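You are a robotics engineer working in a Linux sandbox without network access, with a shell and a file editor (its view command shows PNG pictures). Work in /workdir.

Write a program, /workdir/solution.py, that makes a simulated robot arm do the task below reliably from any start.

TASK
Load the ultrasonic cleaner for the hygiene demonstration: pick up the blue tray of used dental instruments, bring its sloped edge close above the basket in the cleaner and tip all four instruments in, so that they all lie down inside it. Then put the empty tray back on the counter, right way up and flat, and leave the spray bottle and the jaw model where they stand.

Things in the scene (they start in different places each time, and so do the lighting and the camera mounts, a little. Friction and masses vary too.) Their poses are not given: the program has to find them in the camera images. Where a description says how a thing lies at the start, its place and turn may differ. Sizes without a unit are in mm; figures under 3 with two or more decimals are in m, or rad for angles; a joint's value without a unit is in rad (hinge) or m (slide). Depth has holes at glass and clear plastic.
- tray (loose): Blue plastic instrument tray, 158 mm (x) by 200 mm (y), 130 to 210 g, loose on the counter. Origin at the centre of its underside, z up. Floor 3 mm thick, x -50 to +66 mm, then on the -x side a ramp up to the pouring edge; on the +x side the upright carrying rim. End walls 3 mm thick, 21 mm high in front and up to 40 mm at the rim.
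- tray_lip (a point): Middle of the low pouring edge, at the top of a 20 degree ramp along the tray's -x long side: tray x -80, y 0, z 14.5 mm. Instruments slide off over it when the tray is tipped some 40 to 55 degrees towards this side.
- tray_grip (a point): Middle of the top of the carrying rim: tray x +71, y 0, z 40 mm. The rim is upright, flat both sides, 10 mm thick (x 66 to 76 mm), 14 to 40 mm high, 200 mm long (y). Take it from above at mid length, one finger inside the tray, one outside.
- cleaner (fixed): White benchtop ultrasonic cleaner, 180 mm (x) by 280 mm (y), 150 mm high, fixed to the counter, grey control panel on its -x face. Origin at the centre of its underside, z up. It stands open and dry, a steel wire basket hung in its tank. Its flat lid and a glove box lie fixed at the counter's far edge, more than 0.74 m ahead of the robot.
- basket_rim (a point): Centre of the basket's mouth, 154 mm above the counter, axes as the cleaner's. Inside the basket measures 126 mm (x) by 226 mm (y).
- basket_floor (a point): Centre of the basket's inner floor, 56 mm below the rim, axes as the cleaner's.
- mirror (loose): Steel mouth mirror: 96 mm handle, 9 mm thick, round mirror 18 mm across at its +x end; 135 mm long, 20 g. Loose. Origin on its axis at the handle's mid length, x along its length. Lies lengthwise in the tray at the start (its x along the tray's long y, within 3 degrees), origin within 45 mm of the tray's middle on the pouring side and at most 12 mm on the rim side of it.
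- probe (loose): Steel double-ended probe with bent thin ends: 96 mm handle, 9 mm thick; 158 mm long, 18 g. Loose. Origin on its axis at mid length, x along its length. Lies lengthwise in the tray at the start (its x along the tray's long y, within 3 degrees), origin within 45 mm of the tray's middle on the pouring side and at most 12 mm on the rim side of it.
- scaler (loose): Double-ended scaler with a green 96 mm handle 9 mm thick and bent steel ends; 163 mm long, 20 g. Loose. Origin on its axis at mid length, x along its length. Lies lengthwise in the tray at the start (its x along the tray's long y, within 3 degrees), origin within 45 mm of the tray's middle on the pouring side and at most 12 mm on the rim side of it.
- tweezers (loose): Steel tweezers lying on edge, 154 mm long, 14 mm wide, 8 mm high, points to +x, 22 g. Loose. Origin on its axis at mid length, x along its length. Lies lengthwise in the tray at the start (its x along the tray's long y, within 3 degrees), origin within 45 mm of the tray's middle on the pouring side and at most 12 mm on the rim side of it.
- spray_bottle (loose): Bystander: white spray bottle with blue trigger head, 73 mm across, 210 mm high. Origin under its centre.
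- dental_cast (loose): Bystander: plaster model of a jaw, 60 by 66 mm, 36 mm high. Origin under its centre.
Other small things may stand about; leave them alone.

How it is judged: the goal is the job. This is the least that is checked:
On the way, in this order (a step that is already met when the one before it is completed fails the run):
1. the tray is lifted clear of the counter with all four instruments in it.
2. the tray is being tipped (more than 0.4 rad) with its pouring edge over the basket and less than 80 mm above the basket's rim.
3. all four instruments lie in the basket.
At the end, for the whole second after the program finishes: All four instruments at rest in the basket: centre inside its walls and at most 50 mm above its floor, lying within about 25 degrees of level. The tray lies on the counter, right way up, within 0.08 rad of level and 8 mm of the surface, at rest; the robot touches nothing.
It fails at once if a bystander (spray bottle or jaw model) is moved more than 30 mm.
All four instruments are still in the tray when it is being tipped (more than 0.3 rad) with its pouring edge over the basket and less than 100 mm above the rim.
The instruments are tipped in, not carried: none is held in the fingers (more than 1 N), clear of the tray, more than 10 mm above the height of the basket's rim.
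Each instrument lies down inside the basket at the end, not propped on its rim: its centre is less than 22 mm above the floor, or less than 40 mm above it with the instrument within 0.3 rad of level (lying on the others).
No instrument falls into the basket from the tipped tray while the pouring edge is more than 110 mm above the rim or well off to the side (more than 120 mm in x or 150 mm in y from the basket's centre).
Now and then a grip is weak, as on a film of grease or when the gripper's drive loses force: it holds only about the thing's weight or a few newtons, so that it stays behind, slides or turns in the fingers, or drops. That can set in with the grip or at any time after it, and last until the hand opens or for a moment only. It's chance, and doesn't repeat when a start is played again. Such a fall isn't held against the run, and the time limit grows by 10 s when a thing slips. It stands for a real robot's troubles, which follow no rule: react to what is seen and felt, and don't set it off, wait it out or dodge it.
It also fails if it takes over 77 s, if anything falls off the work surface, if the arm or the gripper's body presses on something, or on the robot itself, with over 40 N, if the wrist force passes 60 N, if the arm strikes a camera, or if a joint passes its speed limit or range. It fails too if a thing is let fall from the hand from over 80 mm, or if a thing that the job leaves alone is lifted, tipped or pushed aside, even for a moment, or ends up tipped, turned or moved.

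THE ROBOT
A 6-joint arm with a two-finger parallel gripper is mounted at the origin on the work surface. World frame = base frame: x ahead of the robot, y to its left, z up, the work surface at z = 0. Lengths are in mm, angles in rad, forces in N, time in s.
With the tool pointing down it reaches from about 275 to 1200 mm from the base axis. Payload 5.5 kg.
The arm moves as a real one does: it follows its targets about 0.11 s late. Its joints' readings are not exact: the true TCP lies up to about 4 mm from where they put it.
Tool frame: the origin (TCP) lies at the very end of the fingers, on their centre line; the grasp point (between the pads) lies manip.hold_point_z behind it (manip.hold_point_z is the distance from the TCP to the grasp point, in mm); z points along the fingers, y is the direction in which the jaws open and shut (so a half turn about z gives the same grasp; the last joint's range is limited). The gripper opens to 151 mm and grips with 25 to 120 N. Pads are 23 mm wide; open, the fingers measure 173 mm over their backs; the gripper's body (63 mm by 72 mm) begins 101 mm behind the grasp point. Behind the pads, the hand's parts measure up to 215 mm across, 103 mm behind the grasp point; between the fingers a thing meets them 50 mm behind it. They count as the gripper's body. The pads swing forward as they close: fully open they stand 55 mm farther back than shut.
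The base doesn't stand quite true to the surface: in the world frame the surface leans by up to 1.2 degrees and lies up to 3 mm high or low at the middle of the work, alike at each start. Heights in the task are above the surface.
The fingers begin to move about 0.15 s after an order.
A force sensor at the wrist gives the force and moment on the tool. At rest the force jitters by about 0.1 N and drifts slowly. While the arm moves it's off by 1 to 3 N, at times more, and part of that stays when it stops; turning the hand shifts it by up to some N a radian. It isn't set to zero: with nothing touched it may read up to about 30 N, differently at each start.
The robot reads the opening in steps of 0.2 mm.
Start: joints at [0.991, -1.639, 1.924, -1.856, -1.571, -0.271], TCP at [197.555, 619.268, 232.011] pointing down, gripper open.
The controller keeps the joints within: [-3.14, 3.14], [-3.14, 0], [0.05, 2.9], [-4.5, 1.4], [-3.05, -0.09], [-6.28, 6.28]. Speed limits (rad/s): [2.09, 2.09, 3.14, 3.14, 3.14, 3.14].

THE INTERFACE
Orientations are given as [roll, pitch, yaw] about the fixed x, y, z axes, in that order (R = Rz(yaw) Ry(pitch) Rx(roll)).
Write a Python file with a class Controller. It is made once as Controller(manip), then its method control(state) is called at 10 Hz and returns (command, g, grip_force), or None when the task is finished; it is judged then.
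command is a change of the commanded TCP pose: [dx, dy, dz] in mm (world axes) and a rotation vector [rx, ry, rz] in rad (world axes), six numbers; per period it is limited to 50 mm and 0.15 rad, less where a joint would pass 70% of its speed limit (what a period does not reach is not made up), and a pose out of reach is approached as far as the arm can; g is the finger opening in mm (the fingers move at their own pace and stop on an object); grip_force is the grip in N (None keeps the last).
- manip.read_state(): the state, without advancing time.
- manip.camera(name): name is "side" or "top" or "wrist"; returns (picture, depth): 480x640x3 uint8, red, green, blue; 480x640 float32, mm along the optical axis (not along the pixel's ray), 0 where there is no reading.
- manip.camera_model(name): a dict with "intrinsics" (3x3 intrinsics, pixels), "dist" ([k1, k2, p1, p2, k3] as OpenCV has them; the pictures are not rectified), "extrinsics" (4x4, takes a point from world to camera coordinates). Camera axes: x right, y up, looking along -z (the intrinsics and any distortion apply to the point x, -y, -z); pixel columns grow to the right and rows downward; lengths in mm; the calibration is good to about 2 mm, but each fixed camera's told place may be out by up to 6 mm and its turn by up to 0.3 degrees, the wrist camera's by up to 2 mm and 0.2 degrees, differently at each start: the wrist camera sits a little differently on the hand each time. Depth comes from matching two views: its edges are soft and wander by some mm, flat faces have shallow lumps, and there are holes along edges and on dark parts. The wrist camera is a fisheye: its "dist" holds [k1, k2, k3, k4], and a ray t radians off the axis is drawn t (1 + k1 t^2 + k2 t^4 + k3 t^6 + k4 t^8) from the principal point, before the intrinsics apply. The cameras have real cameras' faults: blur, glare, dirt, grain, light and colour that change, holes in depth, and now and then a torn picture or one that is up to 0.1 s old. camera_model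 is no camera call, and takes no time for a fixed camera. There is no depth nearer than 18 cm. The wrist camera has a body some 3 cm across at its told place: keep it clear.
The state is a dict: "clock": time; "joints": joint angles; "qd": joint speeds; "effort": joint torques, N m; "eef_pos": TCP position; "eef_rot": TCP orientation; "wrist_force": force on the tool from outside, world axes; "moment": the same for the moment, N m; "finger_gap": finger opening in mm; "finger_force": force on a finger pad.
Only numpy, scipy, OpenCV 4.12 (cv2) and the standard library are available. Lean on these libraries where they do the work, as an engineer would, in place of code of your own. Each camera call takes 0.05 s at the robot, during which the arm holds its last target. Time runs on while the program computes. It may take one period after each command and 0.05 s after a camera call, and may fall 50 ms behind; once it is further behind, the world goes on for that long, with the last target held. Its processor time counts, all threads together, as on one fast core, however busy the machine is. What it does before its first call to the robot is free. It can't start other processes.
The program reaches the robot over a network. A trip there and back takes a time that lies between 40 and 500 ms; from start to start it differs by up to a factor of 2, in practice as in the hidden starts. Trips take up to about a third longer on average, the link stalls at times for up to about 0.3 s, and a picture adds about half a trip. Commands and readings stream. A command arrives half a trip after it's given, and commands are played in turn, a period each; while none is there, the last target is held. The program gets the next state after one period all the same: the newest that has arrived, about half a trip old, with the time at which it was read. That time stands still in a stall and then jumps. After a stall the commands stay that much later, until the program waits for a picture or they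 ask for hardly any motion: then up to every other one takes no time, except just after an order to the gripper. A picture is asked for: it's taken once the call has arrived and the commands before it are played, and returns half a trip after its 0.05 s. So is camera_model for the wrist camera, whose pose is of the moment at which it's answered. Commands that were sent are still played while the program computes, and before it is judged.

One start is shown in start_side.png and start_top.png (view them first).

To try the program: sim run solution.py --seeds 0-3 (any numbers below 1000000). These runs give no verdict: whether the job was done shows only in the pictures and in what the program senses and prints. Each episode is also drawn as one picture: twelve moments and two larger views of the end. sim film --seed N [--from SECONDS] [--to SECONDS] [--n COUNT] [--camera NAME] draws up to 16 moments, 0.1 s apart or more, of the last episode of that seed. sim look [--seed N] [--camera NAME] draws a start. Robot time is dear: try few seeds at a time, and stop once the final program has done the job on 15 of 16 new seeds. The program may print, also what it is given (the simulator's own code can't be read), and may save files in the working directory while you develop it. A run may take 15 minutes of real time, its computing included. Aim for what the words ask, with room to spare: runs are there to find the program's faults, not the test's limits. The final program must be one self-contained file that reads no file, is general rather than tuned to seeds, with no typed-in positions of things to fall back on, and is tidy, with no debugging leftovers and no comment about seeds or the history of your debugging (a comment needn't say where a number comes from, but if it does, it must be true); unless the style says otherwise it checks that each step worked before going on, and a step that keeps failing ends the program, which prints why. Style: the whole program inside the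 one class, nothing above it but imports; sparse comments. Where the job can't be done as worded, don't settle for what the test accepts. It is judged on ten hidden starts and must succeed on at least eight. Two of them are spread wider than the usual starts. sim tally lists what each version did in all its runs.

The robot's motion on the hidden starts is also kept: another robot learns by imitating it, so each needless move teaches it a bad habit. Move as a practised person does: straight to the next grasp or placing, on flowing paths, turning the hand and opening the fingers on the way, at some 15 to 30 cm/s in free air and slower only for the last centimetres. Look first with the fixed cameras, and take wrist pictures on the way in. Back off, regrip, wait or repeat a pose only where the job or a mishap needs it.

View /workdir/start_side.png

View /workdir/start_top.png

```bash
cd /workdir; ls -la; sim --help; sim run --help; sim film --help; sim look --help; nproc; python3 -c "import numpy,scipy,cv2;print(numpy.__version__,scipy.__version__,cv2.__version__)"; pip list 2>/dev/null
```

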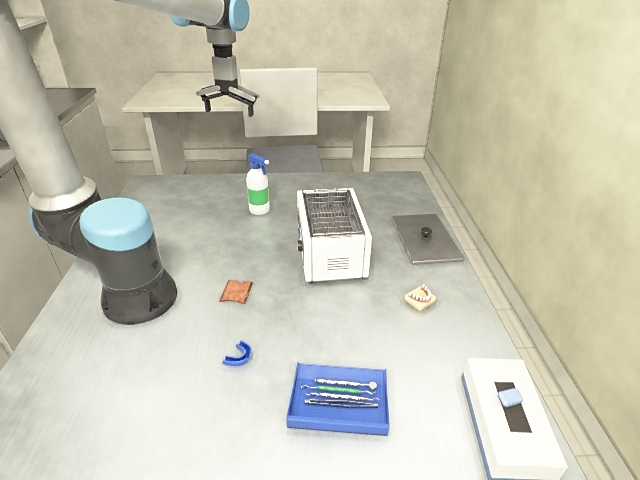

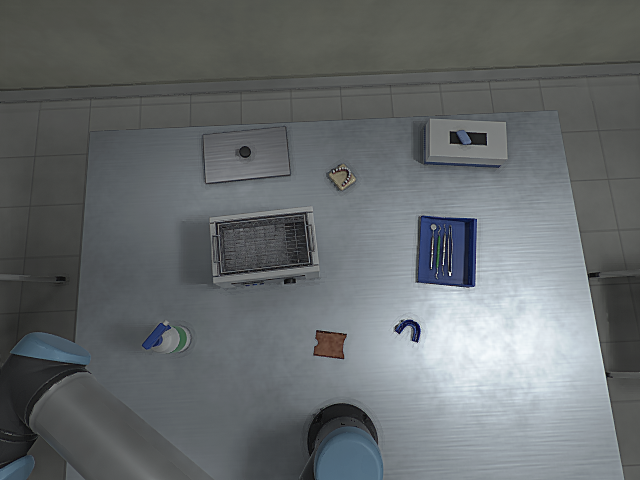

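```text
total 672
drwxr-xr-x  3 agent agent   4096 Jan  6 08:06 .
drwxr-xr-x 23 root  root    4096 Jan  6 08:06 ..
drwxr-xr-x  2 agent agent   4096 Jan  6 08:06 pics
-rw-r--r--  1 agent agent 351151 Jan  1  1970 start_side.png
-rw-r--r--  1 agent agent 320678 Jan  1  1970 start_top.png
usage: sim [-h] {run,look,film,tally} ...

positional arguments:
  {run,look,film,tally}

options:
  -h, --help            show this help message and exit
usage: sim run [-h] [--seeds SEEDS] [--film] program

positional arguments:
  program

options:
  -h, --help     show this help message and exit
  --seeds SEEDS
  --film
usage: sim film [-h] [--seed SEED] [--from START] [--to STOP] [--n N]
                [--camera CAMERA]

options:
  -h, --help       show this help message and exit
  --seed SEED
  --from START
  --to STOP
  --n N
  --camera CAMERA
usage: sim look [-h] [--seed SEED] [--camera CAMERA]

options:
  -h, --help       show this help message and exit
  --seed SEED
  --camera CAMERA
4
2.3.5 1.16.1 4.12.0
```

```bash
cd /workdir; for s in 1 2 3 4 5 6 7 8; do sim look --seed $s --camera top; done; sim look --seed 1 --camera wrist; ls pics; sim tally
```

```text
picture: /workdir/pics/look_1.png
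picture: /workdir/pics/look_2.png
picture: /workdir/pics/look_3.png
picture: /workdir/pics/look_4.png
picture: /workdir/pics/look_5.png
picture: /workdir/pics/look_6.png
picture: /workdir/pics/look_7.png
picture: /workdir/pics/look_8.png
picture: /workdir/pics/look_9.png
look_1.png
look_2.png
look_3.png
look_4.png
look_5.png
look_6.png
look_7.png
look_8.png
look_9.png
no runs yet
```

```bash
cd /workdir; python3 -c "
import cv2,numpy as np
im=[cv2.imread(f'pics/look_{i}.png') for i in range(1,10)]
print([i.shape for i in im])
cv2.imwrite('m.png',np.vstack([np.hstack(im[i:i+3]) for i in (0,3,6)]))"
```

View /workdir/m.png

```text
[(480, 640, 3), (480, 640, 3), (480, 640, 3), (480, 640, 3), (480, 640, 3), (480, 640, 3), (480, 640, 3), (480, 640, 3), (480, 640, 3)]
```

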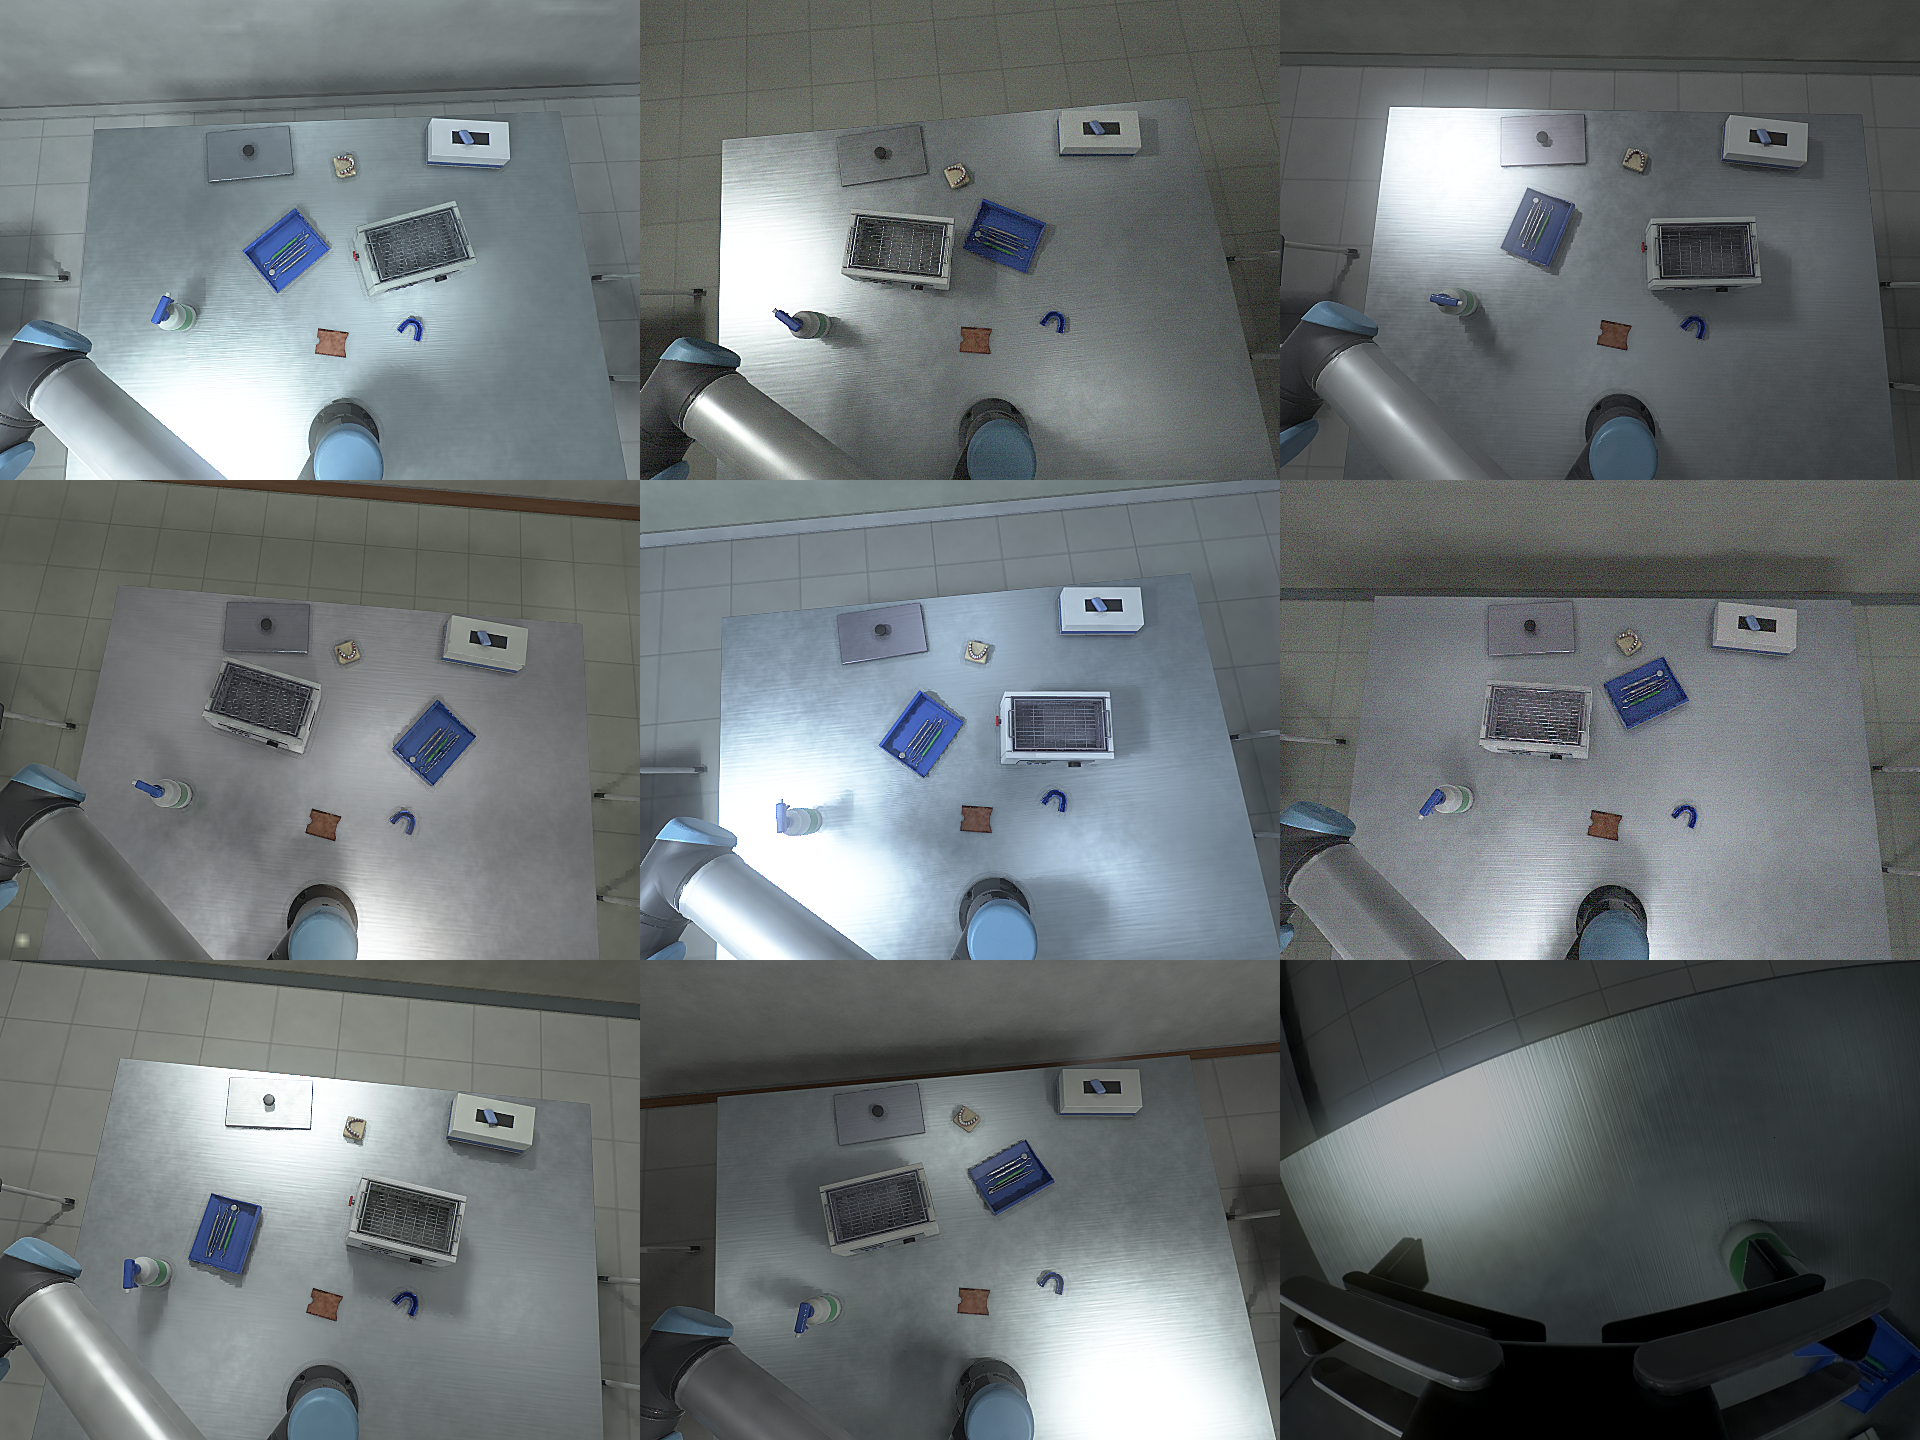

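```bash
cd /workdir; mkdir -p data; cat > dump.py <<'E'
import numpy as np, pickle, time
class Controller:
    def __init__(s,m):
        s.m=m
    def control(s,st):
        d={'st':st}
        print(st, s.m.hold_point_z, [a for a in dir(s.m) if a[0]!='_'])
        for n in ('top','side','wrist'):
            d[n]=s.m.camera(n); d[n+'_m']=s.m.camera_model(n)
            print(n,s.m.read_state()['clock'])
        d['top2']=s.m.camera('top')
        pickle.dump(d,open('/workdir/data/d_%d.pkl'%time.time_ns(),'wb'))
        return None
E
time sim run dump.py --seeds 1-8; ls data
```

```text
seed 1: ran (1.92 s)
  peaks (forces smoothed over 0.04 s; joint_speed as a share of its limit): {'wrist_N': 0.07, 'joint_speed': 0.0}
  printed:
    {'clock': 0.0, 'joints': array([ 0.99100479, -1.63868685,  1.92420506, -1.85631926, -1.57079111,
           -0.27098583]), 'qd': array([-1.78610637e-05,  2.06829459e-04, -1.18363106e-03, -3.39647776e-04,
            2.43509073e-03,  1.68277627e-03]), 'effort': array([ 5.20996628e-01, -4.07955958e+01, -4.71053314e+01, -4.54465052e+00,
            6.20918982e-02,  2.92645331e-02]), 'eef_pos': array([197.55232419, 619.27547713, 232.0015683 ]), 'eef_rot': array([-3.14158889e+00, -5.95224868e-06,  1.26199062e+00]), 'wrist_force': array([ 0.6069084 , -4.22141498, -1.86920546]), 'moment': array([-0.04118206,  0.01852632, -0.04571228]), 'finger_force': 0.0, 'finger_gap': 150.809} 18.0 ['Unreachable', 'camera', 'camera_model', 'hold_point_z', 'read_state']
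    top 0.1
    side 0.2583
    wrist 0.4583
seed 2: ran (1.92 s)
  peaks (forces smoothed over 0.04 s; joint_speed as a share of its limit): {'wrist_N': 0.07, 'joint_speed': 0.0}
  printed:
    {'clock': 0.0, 'joints': array([ 0.99104288, -1.63868588,  1.92422326, -1.85629374, -1.57082189,
           -0.27096313]), 'qd': array([-0.00026145, -0.00101275,  0.00172659,  0.00044643,  0.0014886 ,
           -0.00145794]), 'effort': array([ 5.14259664e-01, -4.08234419e+01, -4.71222010e+01, -4.54997166e+00,
            3.00499814e-02, -2.29087844e-02]), 'eef_pos': array([197.52788142, 619.25922757, 231.98574405]), 'eef_rot': array([3.14157872e+00, 4.53520464e-05, 1.26200601e+00]), 'wrist_force': array([-0.17479521, -1.52922294, -6.23776752]), 'moment': array([ 0.05025152,  0.08727765, -0.02192209]), 'finger_force': 0.0, 'finger_gap': 150.809} 18.0 ['Unreachable', 'camera', 'camera_model', 'hold_point_z', 'read_state']
    top 0.2167
    side 0.325
    wrist 0.4917
seed 3: ran (1.8 s)
  peaks (forces smoothed over 0.04 s; joint_speed as a share of its limit): {'wrist_N': 0.07, 'joint_speed': 0.0}
  printed:
    {'clock': 0.0, 'joints': array([ 0.99101543, -1.63869098,  1.924195  , -1.85629695, -1.57075302,
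           -0.27100074]), 'qd': array([-5.83142023e-04,  8.38471021e-04,  6.98188389e-04,  8.35265404e-04,
           -8.08952035e-05, -9.99220933e-04]), 'effort': array([ 4.87819720e-01, -4.08702261e+01, -4.71293179e+01, -4.51453057e+00,
            4.49570572e-02, -4.68350965e-03]), 'eef_pos': array([197.53108576, 619.2830019 , 232.00819447]), 'eef_rot': array([-3.14155002e+00, -8.31824064e-06,  1.26201617e+00]), 'wrist_force': array([2.07162369, 0.0596094 , 0.32616377]), 'moment': array([-0.00168858, -0.027025  , -0.01103114]), 'finger_force': 0.0, 'finger_gap': 150.809} 18.0 ['Unreachable', 'camera', 'camera_model', 'hold_point_z', 'read_state']
    top 0.0917
    side 0.2083
    wrist 0.3667
seed 4: ran (1.82 s)
  peaks (forces smoothed over 0.04 s; joint_speed as a share of its limit): {'wrist_N': 0.07, 'joint_speed': 0.0}
  printed:
    {'clock': 0.0, 'joints': array([ 0.99101146, -1.63868566,  1.92421527, -1.85627426, -1.5707852 ,
           -0.27100267]), 'qd': array([ 1.42651518e-04,  3.25045754e-04, -7.11907293e-05, -1.13027057e-03,
           -5.96582078e-04,  4.43031412e-04]), 'effort': array([ 5.08750449e-01, -4.08479525e+01, -4.71294594e+01, -4.53744419e+00,
            1.79847111e-03, -1.74401605e-02]), 'eef_pos': array([197.53326302, 619.25830054, 231.98860448]), 'eef_rot': array([-3.14156810e+00,  4.68097331e-05,  1.26201413e+00]), 'wrist_force': array([-5.23285297, -0.49946841, -1.54733458]), 'moment': array([ 0.00247712,  0.16331275, -0.05127381]), 'finger_force': 0.0, 'finger_gap': 150.809} 18.0 ['Unreachable', 'camera', 'camera_model', 'hold_point_z', 'read_state']
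    top 0.0917
    side 0.2083
    wrist 0.375
seed 5: ran (1.98 s)
  peaks (forces smoothed over 0.04 s; joint_speed as a share of its limit): {'wrist_N': 0.07, 'joint_speed': 0.0}
  printed:
    {'clock': 0.0, 'joints': array([ 0.99101757, -1.63871567,  1.92420791, -1.8563401 , -1.57077983,
           -0.27103822]), 'qd': array([ 8.86927023e-04,  1.92402751e-03, -4.67900893e-04, -2.00179606e-03,
            9.07020222e-04, -5.23331407e-05]), 'effort': array([ 5.11875175e-01, -4.09058507e+01, -4.71611006e+01, -4.52288400e+00,
           -6.68017585e-03,  1.45539125e-02]), 'eef_pos': array([197.54352478, 619.28487357, 232.0202106 ]), 'eef_rot': array([-3.14159055e+00, -5.40648404e-05,  1.26205579e+00]), 'wrist_force': array([ 0.93376351, -5.06865482, -1.0114503 ]), 'moment': array([-0.30624328, -0.09918346,  0.20768119]), 'finger_force': 0.0, 'finger_gap': 150.809} 18.0 ['Unreachable', 'camera', 'camera_model', 'hold_point_z', 'read_state']
    top 0.1
    side 0.375
    wrist 0.5417
seed 6: ran (1.86 s)
  peaks (forces smoothed over 0.04 s; joint_speed as a share of its limit): {'wrist_N': 0.07, 'joint_speed': 0.0}
  printed:
    {'clock': 0.0, 'joints': array([ 0.99097395, -1.63872031,  1.92420689, -1.85630909, -1.5708313 ,
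           -0.27096801]), 'qd': array([-0.00069984,  0.00154662,  0.00062832, -0.0012845 , -0.0003208 ,
            0.00058876]), 'effort': array([ 4.98927271e-01, -4.08512867e+01, -4.71242912e+01, -4.50784020e+00,
            6.02829659e-02,  1.39725796e-02]), 'eef_pos': array([197.58113715, 619.25489498, 232.0200823 ]), 'eef_rot': array([ 3.14155195e+00, -1.58709674e-05,  1.26194196e+00]), 'wrist_force': array([-2.20264541,  5.80084812,  0.63454178]), 'moment': array([0.1539317 , 0.04771922, 0.05443941]), 'finger_force': 0.0, 'finger_gap': 150.809} 18.0 ['Unreachable', 'camera', 'camera_model', 'hold_point_z', 'read_state']
    top 0.0917
    side 0.2667
    wrist 0.4167
seed 7: ran (1.82 s)
  peaks (forces smoothed over 0.04 s; joint_speed as a share of its limit): {'wrist_N': 0.07, 'joint_speed': 0.0}
  printed:
    {'clock': 0.0, 'joints': array([ 0.99098432, -1.6386847 ,  1.92420086, -1.85635097, -1.57078498,
           -0.27102906]), 'qd': array([-4.22794207e-04, -6.37219360e-05,  5.87627194e-04, -8.24340603e-05,
            1.92470372e-03, -1.15074081e-03]), 'effort': array([ 5.07930175e-01, -4.08156701e+01, -4.71498960e+01, -4.47771339e+00,
            5.84431316e-03, -4.40854251e-02]), 'eef_pos': array([197.57124458, 619.28544107, 232.00682805]), 'eef_rot': array([-3.14159202e+00, -4.01119237e-05,  1.26201338e+00]), 'wrist_force': array([ 1.22760924, -4.06596236,  0.43411883]), 'moment': array([-0.08216558, -0.0278322 ,  0.00091454]), 'finger_force': 0.0, 'finger_gap': 150.809} 18.0 ['Unreachable', 'camera', 'camera_model', 'hold_point_z', 'read_state']
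    top 0.1
    side 0.2167
    wrist 0.3917
seed 8: ran (1.91 s)
  peaks (forces smoothed over 0.04 s; joint_speed as a share of its limit): {'wrist_N': 0.07, 'joint_speed': 0.0}
  printed:
    {'clock': 0.0, 'joints': array([ 0.99100658, -1.63870416,  1.92415646, -1.85627781, -1.57076559,
           -0.27095916]), 'qd': array([-0.00031901,  0.00049533,  0.00057711, -0.00023178,  0.00034425,
            0.00045492]), 'effort': array([ 5.03182038e-01, -4.08766913e+01, -4.71761861e+01, -4.47867294e+00,
           -2.11410370e-03, -1.12569566e-02]), 'eef_pos': array([197.54804737, 619.28961018, 232.03989591]), 'eef_rot': array([-3.14157085e+00, -3.63441000e-05,  1.26196574e+00]), 'wrist_force': array([-0.12146031,  0.12386247,  3.70853299]), 'moment': array([-0.04419151,  0.05381713, -0.00186377]), 'finger_force': 0.0, 'finger_gap': 150.809} 18.0 ['Unreachable', 'camera', 'camera_model', 'hold_point_z', 'read_state']
    top 0.1167
    side 0.2583
    wrist 0.4417
8 run
d_1799222852927791428.pkl
d_1799222853010856497.pkl
d_1799222853130848243.pkl
d_1799222853281682561.pkl
d_1799222858146249470.pkl
d_1799222858335824036.pkl
d_1799222858674138288.pkl
d_1799222858716516668.pkl

real	0m11.438s
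user	0m0.025s
sys	0m0.009s
```

```bash
cd /workdir; cat > lib.py <<'E'
import numpy as np,cv2,pickle,glob
from scipy.spatial.transform import Rotation as Ro
np.set_printoptions(precision=3,suppress=True,linewidth=160)
def load(p='data/d_*.pkl'): return [pickle.load(open(f,'rb')) for f in sorted(glob.glob(p))]
def cloud(dep,m,fish=False):
    K=np.array(m['intrinsics'],float);D=np.array(m['dist'],float)
    uv=np.stack(np.meshgrid(np.arange(640.),np.arange(480.)),-1).reshape(-1,1,2)
    n=(cv2.fisheye.undistortPoints(uv,K,D) if fish else cv2.undistortPoints(uv,K,D)).reshape(480,640,2)
    P=np.dstack([n[...,0]*dep,-n[...,1]*dep,-dep])
    T=np.linalg.inv(m['extrinsics'])
    return P@T[:3,:3].T+T[:3,3]
E
python3 -c "
from lib import *
D=load()
for n in ('top','side','wrist'):
  for d in D[:2]:
    m=d[n+'_m'];print(n,m['intrinsics'],m['dist'],np.linalg.inv(m['extrinsics']),sep='\n')
for d in D[:4]:
  st=d['st'];T=np.eye(4);T[:3,:3]=Ro.from_euler('xyz',st['eef_rot']).as_matrix();T[:3,3]=st['eef_pos']
  print(np.linalg.inv(T)@np.linalg.inv(d['wrist_m']['extrinsics']))
rows=[]
for d in D[:3]:
  r=[]
  for n in ('top','side'):
    P=cloud(d[n][1],d[n+'_m']);z=P[...,2]
    v=cv2.applyColorMap(np.clip((z+20)*1.3,0,255).astype('u1'),cv2.COLORMAP_TURBO);v[d[n][1]==0]=0
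    r+=[v]
  r+=[d['side'][0][...,::-1]]
  rows+=[np.hstack(r)]
cv2.imwrite('m.png',np.vstack(rows))
"
```

View /workdir/m.png

```text
top
[[427.635   0.    318.22 ]
 [  0.    427.635 239.32 ]
 [  0.      0.      1.   ]]
[0. 0. 0. 0. 0.]
[[   0.085    0.969   -0.231  256.738]
 [  -0.996    0.084   -0.015   40.674]
 [   0.005    0.231    0.973 1252.48 ]
 [   0.       0.       0.       1.   ]]
top
[[427.635   0.    318.22 ]
 [  0.    427.635 239.32 ]
 [  0.      0.      1.   ]]
[0. 0. 0. 0. 0.]
[[   0.023    0.98    -0.196  280.114]
 [  -1.       0.022   -0.01    53.934]
 [  -0.006    0.196    0.98  1255.526]
 [   0.       0.       0.       1.   ]]
side
[[431.4     0.    329.147]
 [  0.    430.933 240.1  ]
 [  0.      0.      1.   ]]
[-0.055  0.064  0.    -0.    -0.021]
[[   0.998    0.026   -0.052  440.569]
 [  -0.057    0.594   -0.802 -897.482]
 [   0.01     0.804    0.595  815.104]
 [   0.       0.       0.       1.   ]]
side
[[431.4     0.    329.147]
 [  0.    430.933 240.1  ]
 [  0.      0.      1.   ]]
[-0.055  0.064  0.    -0.    -0.021]
[[   0.994    0.05    -0.099  405.18 ]
 [  -0.11     0.589   -0.8   -860.819]
 [   0.018    0.806    0.591  786.499]
 [   0.       0.       0.       1.   ]]
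wrist
[[419.3   0.  319.5]
 [  0.  419.  239.5]
 [  0.    0.    1. ]]
[-0.012  0.     0.     0.   ]
[[  0.953   0.288   0.096 229.616]
 [ -0.303   0.903   0.305 699.047]
 [  0.001  -0.32    0.947 456.045]
 [  0.      0.      0.      1.   ]]
wrist
[[419.3   0.  319.5]
 [  0.  419.  239.5]
 [  0.    0.    1. ]]
[-0.012  0.     0.     0.   ]
[[  0.953   0.288   0.096 229.616]
 [ -0.303   0.903   0.305 699.046]
 [  0.001  -0.32    0.947 456.045]
 [  0.      0.      0.      1.   ]]
[[   0.001    0.947    0.32    85.754]
 [   1.      -0.      -0.001    6.313]
 [  -0.001    0.32    -0.947 -224.06 ]
 [   0.       0.       0.       1.   ]]
[[   0.001    0.947    0.32    85.743]
 [   1.      -0.      -0.001    6.318]
 [  -0.001    0.32    -0.947 -224.036]
 [   0.       0.       0.       1.   ]]
[[   0.001    0.947    0.32    85.756]
 [   1.      -0.      -0.001    6.328]
 [  -0.001    0.32    -0.947 -224.063]
 [   0.       0.       0.       1.   ]]
[[   0.001    0.947    0.32    85.744]
 [   1.      -0.      -0.001    6.302]
 [  -0.001    0.32    -0.947 -224.043]
 [   0.       0.       0.       1.   ]]
```

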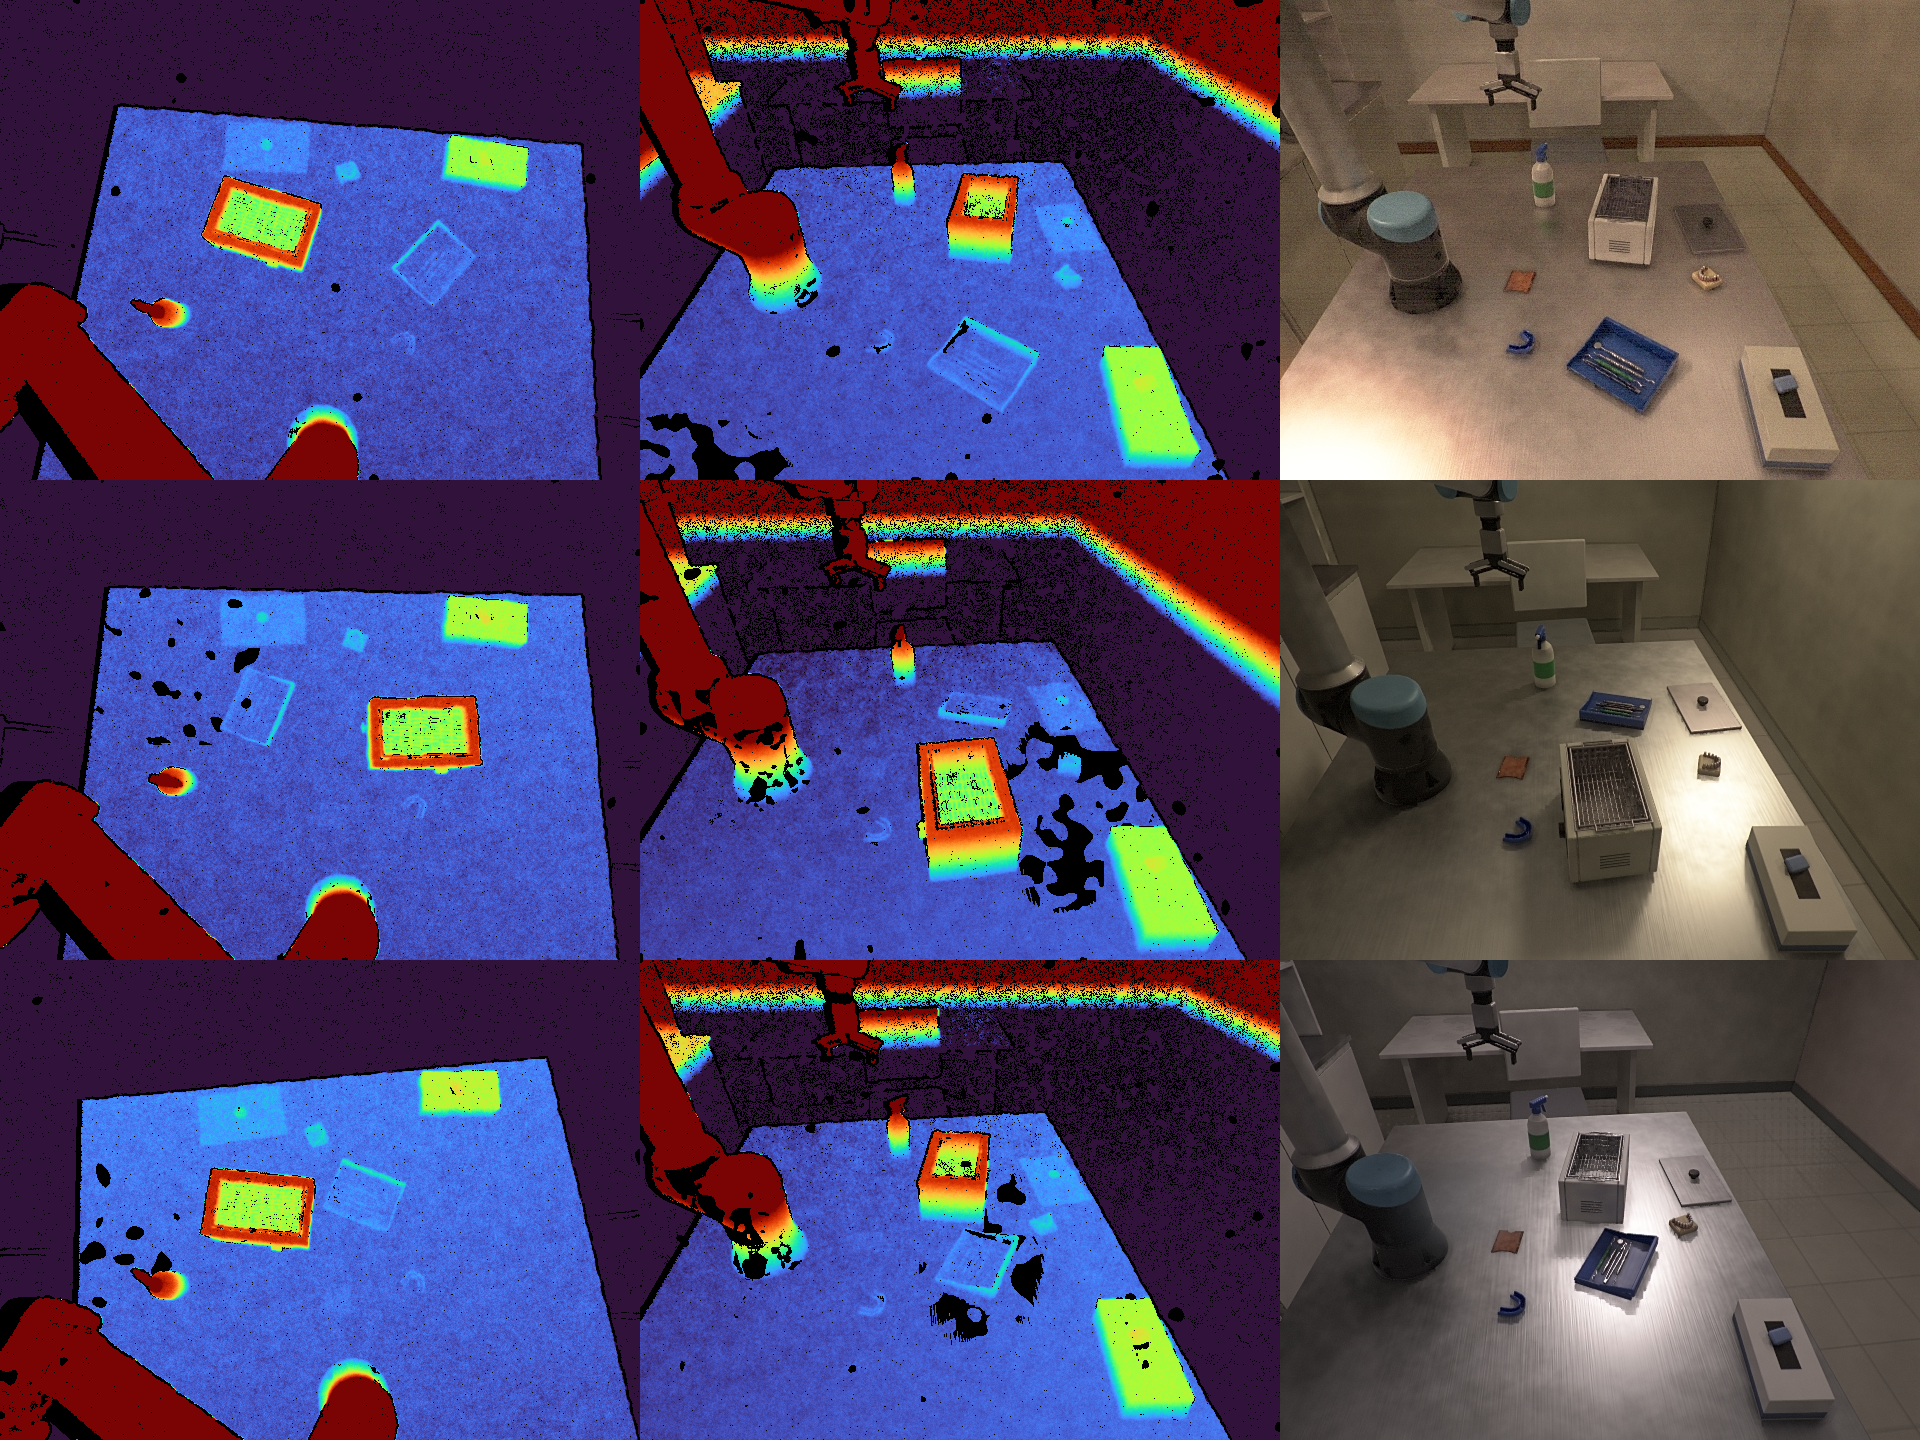

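```bash
cd /workdir; cat > a.py <<'E'
from lib import *
D=load()
rows=[]
for d in D:
  r=[]
  for n in ('top','side'):
    P=cloud(d[n][1],d[n+'_m']);z=P[...,2]
    ok=(d[n][1]>0)&(abs(z)<25)&(P[...,0]>200)&(P[...,0]<850)&(abs(P[...,1])<550)
    p=P[ok][::7];A=np.c_[p[:,0]-550,p[:,1],np.ones(len(p))];w=np.ones(len(p),bool)
    for t in (10,6,4,4):
      c=np.linalg.lstsq(A[w],p[w,2],rcond=None)[0];e=p[:,2]-A@c;w=abs(e)<t
    h=z-(c[0]*(P[...,0]-550)+c[1]*P[...,1]+c[2])
    top=h[(d[n][1]>0)&(h>140)&(h<165)&(P[...,0]>400)&(P[...,0]<740)&(abs(P[...,1])<400)]
    print(n,np.degrees(c[:2]),c[2].round(1),e[w].std().round(2),np.percentile(top,[25,50,75]),end=' | ')
    im=d[n][0].astype(float);b=(im[...,2]-im[...,0])/(im.sum(2)+20)
    m=((cv2.GaussianBlur(b,(0,0),1)>.2)).astype('u1');N,L,S,C=cv2.connectedComponentsWithStats(m);i=1+S[1:,4].argmax()
    x,y=C[i].astype(int)
    cr=cv2.getRectSubPix(d[n][0],(150,150),(float(x),float(y)))
    r.append(cv2.resize(cr[...,::-1],None,fx=3,fy=3,interpolation=cv2.INTER_CUBIC))
    cr=cv2.getRectSubPix((b*600).clip(0,255).astype('u1'),(150,150),(float(x),float(y)))
    r.append(cv2.applyColorMap(cv2.resize(cr,None,fx=3,fy=3,interpolation=cv2.INTER_CUBIC),cv2.COLORMAP_TURBO))
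  print()
  rows.append(np.hstack(r))
cv2.imwrite('m.png',np.vstack(rows[:4]));cv2.imwrite('m2.png',np.vstack(rows[4:]))
E
python3 a.py
```

View /workdir/m.png

```text
top [ 0.454 -0.028] -0.6 2.11 [145.979 148.674 150.907] | side [0.445 0.154] 0.8 1.91 [146.016 148.974 151.225] | 
top [ 0.514 -0.183] 1.5 2.11 [146.314 149.215 151.591] | side [ 0.572 -0.276] -2.6 1.89 [147.126 149.407 151.07 ] | 
top [ 0.736 -0.002] 6.7 2.12 [146.29  148.854 150.852] | side [0.878 0.139] 3.5 1.91 [145.239 147.947 150.278] | 
top [0.489 0.312] -0.1 2.12 [146.258 148.828 151.154] | side [ 0.359 -0.027] -0.8 1.9 [146.665 148.973 150.725] | 
top [0.521 0.054] -2.9 2.12 [146.42  149.098 151.233] | side [0.557 0.178] 4.5 1.9 [145.811 148.909 150.805] | 
top [ 0.646 -0.256] 3.1 2.1 [146.287 148.767 150.896] | side [ 0.798 -0.037] 3.8 1.88 [145.407 148.104 150.456] | 
top [ 0.706 -0.014] 1.1 2.1 [146.716 149.309 151.564] | side [0.481 0.017] -0.1 1.94 [146.915 149.486 151.399] | 
top [0.545 0.018] 4.6 2.08 [146.223 148.758 150.874] | side [ 0.431 -0.085] -1.8 1.93 [144.798 147.45  149.8  ] |
```

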